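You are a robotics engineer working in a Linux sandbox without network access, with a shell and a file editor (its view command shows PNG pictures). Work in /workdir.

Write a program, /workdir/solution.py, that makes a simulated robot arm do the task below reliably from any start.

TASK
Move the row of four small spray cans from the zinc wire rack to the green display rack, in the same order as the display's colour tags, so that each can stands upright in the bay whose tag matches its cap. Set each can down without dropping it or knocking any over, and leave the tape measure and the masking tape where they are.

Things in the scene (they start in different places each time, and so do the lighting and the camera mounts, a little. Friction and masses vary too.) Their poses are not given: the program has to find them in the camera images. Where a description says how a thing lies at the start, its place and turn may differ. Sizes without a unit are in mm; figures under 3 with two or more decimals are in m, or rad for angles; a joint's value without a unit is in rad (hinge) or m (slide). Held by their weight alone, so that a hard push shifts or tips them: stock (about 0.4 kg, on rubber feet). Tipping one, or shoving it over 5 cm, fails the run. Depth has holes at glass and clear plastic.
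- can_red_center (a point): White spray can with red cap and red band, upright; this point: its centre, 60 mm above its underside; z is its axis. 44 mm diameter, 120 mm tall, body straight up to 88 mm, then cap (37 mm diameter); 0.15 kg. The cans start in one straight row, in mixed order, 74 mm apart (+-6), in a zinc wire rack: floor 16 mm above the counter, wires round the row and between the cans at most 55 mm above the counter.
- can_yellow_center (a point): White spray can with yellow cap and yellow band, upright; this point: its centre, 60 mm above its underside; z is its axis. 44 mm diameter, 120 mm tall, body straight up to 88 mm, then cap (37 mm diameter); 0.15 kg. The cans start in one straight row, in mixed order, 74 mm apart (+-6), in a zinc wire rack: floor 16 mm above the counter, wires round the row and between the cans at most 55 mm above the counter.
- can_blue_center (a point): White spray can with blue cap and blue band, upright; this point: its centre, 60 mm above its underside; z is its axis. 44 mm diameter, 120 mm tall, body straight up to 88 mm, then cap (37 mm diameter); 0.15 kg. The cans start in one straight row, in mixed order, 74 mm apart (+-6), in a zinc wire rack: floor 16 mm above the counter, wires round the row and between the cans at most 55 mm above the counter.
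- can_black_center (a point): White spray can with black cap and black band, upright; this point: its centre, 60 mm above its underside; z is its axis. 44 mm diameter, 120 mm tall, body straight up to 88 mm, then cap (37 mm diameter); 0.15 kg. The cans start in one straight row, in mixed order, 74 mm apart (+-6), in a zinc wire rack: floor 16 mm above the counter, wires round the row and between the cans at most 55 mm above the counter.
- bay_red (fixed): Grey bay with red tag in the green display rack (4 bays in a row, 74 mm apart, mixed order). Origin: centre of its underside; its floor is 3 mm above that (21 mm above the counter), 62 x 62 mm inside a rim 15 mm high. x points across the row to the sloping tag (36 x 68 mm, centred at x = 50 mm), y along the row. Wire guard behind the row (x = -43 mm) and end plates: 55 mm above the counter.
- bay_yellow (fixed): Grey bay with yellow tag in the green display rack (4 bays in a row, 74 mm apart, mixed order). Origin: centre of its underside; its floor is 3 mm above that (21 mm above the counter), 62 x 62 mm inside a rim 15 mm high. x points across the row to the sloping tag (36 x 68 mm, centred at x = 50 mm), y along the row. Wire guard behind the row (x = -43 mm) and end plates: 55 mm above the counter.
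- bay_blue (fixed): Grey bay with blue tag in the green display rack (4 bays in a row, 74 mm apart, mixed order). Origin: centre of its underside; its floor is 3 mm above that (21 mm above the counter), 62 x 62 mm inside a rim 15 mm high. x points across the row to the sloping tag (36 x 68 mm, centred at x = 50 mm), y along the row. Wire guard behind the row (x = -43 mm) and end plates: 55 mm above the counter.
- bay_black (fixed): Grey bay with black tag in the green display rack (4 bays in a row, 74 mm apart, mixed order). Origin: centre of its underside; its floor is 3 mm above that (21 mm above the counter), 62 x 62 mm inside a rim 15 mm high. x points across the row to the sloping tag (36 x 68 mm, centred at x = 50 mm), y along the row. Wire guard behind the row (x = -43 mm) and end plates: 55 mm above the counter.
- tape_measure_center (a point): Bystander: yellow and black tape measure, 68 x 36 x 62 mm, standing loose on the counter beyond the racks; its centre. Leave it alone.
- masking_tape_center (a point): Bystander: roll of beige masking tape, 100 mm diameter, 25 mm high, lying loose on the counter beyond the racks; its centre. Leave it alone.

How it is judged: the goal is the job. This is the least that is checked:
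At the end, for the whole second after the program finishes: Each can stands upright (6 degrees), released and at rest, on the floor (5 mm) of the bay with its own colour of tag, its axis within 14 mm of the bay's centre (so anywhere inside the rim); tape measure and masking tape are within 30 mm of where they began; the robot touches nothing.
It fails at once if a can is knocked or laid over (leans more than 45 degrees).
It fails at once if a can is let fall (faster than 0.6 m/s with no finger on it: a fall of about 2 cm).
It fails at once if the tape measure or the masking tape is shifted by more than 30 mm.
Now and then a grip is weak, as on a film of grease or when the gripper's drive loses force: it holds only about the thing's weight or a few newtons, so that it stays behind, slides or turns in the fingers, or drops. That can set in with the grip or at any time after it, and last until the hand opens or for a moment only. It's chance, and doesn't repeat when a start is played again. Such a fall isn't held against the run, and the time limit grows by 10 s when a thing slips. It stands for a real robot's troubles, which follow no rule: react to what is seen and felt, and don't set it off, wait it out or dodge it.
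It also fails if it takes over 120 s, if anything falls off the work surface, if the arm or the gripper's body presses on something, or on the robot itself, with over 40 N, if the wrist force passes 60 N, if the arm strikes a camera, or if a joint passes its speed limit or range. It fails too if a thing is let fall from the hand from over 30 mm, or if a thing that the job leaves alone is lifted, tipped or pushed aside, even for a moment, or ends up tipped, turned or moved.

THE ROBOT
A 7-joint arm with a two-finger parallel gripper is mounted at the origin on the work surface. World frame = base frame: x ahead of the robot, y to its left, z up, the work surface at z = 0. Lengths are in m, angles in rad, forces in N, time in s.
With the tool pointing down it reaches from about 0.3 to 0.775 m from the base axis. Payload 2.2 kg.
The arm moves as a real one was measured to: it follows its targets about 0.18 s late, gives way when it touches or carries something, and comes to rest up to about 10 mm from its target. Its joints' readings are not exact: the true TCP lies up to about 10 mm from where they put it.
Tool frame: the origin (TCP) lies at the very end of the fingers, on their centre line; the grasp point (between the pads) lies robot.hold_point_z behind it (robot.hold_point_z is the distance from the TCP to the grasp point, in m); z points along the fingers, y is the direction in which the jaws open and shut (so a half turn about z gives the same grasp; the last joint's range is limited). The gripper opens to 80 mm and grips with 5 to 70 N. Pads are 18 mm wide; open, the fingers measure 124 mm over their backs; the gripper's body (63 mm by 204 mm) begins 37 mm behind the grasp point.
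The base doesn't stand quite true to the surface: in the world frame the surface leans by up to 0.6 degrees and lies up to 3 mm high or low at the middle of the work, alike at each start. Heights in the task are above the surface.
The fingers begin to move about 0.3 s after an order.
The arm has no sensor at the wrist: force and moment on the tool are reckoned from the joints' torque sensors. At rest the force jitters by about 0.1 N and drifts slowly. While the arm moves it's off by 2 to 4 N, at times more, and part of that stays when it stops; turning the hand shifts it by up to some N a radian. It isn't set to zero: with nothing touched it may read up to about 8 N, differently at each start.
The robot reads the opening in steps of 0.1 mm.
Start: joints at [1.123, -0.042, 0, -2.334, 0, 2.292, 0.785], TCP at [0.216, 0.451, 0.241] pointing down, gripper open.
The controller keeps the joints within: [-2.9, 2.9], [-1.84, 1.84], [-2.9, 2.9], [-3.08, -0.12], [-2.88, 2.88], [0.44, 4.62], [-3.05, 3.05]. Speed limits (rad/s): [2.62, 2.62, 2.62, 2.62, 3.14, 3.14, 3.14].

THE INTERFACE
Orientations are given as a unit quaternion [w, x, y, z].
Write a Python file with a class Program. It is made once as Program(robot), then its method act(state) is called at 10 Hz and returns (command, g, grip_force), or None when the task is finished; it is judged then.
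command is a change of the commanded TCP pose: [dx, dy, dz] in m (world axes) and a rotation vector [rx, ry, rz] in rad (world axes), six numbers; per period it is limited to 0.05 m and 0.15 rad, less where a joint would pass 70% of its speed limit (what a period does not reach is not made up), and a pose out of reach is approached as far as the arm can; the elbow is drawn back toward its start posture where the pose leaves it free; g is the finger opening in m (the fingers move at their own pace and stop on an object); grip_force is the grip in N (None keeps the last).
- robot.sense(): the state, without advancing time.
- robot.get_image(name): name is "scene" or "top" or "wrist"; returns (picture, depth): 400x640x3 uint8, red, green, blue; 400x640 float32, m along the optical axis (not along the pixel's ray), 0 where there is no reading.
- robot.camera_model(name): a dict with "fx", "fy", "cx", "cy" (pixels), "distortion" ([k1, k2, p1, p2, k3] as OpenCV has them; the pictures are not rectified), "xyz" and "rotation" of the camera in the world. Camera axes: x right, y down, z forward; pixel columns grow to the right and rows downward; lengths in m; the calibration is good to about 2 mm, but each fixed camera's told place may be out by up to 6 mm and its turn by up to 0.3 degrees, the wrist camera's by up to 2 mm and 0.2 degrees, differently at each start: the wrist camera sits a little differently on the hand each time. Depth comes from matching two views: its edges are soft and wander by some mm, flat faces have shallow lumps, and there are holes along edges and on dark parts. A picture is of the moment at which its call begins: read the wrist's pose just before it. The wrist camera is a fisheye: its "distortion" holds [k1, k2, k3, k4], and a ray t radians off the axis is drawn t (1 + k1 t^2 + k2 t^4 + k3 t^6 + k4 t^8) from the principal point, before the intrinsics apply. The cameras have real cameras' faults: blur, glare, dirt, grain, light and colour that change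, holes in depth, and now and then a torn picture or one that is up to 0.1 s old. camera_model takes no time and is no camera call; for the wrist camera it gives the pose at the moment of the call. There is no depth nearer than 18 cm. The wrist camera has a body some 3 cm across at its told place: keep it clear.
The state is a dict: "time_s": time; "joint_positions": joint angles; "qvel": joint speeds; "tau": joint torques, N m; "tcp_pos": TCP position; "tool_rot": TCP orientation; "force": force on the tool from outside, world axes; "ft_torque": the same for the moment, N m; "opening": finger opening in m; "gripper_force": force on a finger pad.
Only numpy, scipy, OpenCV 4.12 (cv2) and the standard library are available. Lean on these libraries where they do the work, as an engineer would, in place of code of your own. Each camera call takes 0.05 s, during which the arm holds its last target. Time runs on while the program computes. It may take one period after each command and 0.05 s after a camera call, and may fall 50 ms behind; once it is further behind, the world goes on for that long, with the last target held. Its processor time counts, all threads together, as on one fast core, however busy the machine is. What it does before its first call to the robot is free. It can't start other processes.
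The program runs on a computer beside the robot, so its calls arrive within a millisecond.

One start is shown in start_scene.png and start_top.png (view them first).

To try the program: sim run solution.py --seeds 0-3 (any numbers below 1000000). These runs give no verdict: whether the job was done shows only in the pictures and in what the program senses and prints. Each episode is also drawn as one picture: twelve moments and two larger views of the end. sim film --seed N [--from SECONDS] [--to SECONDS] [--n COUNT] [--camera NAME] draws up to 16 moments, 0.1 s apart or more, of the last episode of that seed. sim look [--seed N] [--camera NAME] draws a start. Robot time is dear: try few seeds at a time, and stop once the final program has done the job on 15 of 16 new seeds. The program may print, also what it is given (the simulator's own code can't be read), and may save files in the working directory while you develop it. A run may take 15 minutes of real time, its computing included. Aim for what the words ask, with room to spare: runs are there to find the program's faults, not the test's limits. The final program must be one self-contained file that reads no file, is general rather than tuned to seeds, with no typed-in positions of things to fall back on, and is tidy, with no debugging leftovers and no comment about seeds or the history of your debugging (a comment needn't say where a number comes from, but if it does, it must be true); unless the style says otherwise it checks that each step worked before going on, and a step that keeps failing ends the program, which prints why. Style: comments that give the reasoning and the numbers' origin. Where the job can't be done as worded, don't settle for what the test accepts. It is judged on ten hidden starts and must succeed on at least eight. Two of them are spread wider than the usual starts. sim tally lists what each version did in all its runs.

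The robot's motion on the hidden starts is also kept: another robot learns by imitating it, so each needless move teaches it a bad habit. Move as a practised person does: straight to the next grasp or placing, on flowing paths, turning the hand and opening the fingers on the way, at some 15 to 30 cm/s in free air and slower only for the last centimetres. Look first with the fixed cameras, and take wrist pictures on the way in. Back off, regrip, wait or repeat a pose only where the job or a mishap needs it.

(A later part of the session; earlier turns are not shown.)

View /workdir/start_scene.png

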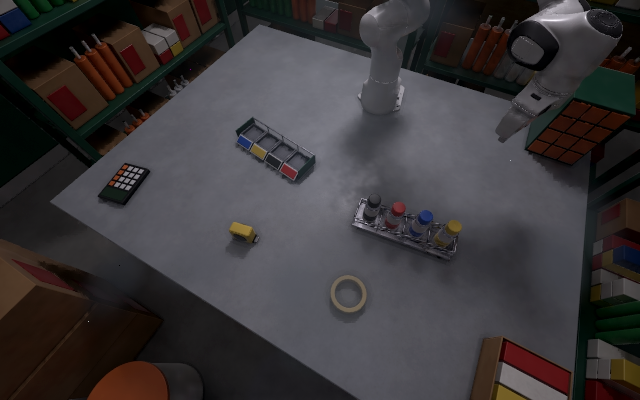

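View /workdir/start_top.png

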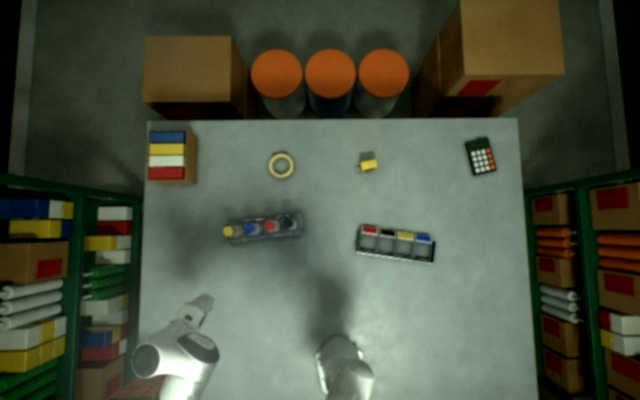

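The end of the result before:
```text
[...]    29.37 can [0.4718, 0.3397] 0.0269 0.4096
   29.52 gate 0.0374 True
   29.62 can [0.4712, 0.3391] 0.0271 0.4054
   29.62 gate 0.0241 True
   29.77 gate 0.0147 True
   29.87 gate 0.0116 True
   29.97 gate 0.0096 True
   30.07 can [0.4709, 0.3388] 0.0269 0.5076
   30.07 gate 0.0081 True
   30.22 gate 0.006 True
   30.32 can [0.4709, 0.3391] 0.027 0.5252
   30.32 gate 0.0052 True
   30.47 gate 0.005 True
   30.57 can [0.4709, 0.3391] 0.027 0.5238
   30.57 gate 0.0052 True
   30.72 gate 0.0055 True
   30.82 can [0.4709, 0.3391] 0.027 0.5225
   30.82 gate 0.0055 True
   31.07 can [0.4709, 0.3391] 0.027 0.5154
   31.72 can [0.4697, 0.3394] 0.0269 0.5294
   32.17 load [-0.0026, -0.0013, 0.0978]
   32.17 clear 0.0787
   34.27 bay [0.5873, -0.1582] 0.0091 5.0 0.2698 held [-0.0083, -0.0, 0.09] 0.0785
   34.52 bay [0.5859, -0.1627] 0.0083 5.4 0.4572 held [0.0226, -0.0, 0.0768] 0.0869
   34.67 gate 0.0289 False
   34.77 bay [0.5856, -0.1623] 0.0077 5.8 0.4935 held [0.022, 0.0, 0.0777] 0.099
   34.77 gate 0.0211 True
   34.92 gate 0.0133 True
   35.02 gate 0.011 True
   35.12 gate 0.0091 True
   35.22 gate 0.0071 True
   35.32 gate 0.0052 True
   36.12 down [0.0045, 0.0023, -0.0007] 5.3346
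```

View /workdir/pics/film_19_0.png

```bash
cd /workdir; cat > sh.py <<'E'
import sys,glob,pickle,cv2,numpy as np
o=[]
for f in sorted(glob.glob(sys.argv[1]+'/*.pkl')):
    t,n=f.split('/')[-1][:-4].split('_')
    if any(float(a)<=float(t)<=float(b) for a,b in zip(sys.argv[2::2],sys.argv[3::2])):
        im=pickle.load(open(f,'rb'))[n][1][...,::-1].copy();cv2.putText(im,t,(5,20),0,.6,(0,255,0));o.append(im)
while len(o)%3:o.append(o[0]*0)
cv2.imwrite('v.png',np.vstack([np.hstack(o[i:i+3]) for i in range(0,len(o),3)]))
E
python3 sh.py d/r4760091 5 6.1 34 35
```

View /workdir/v.png

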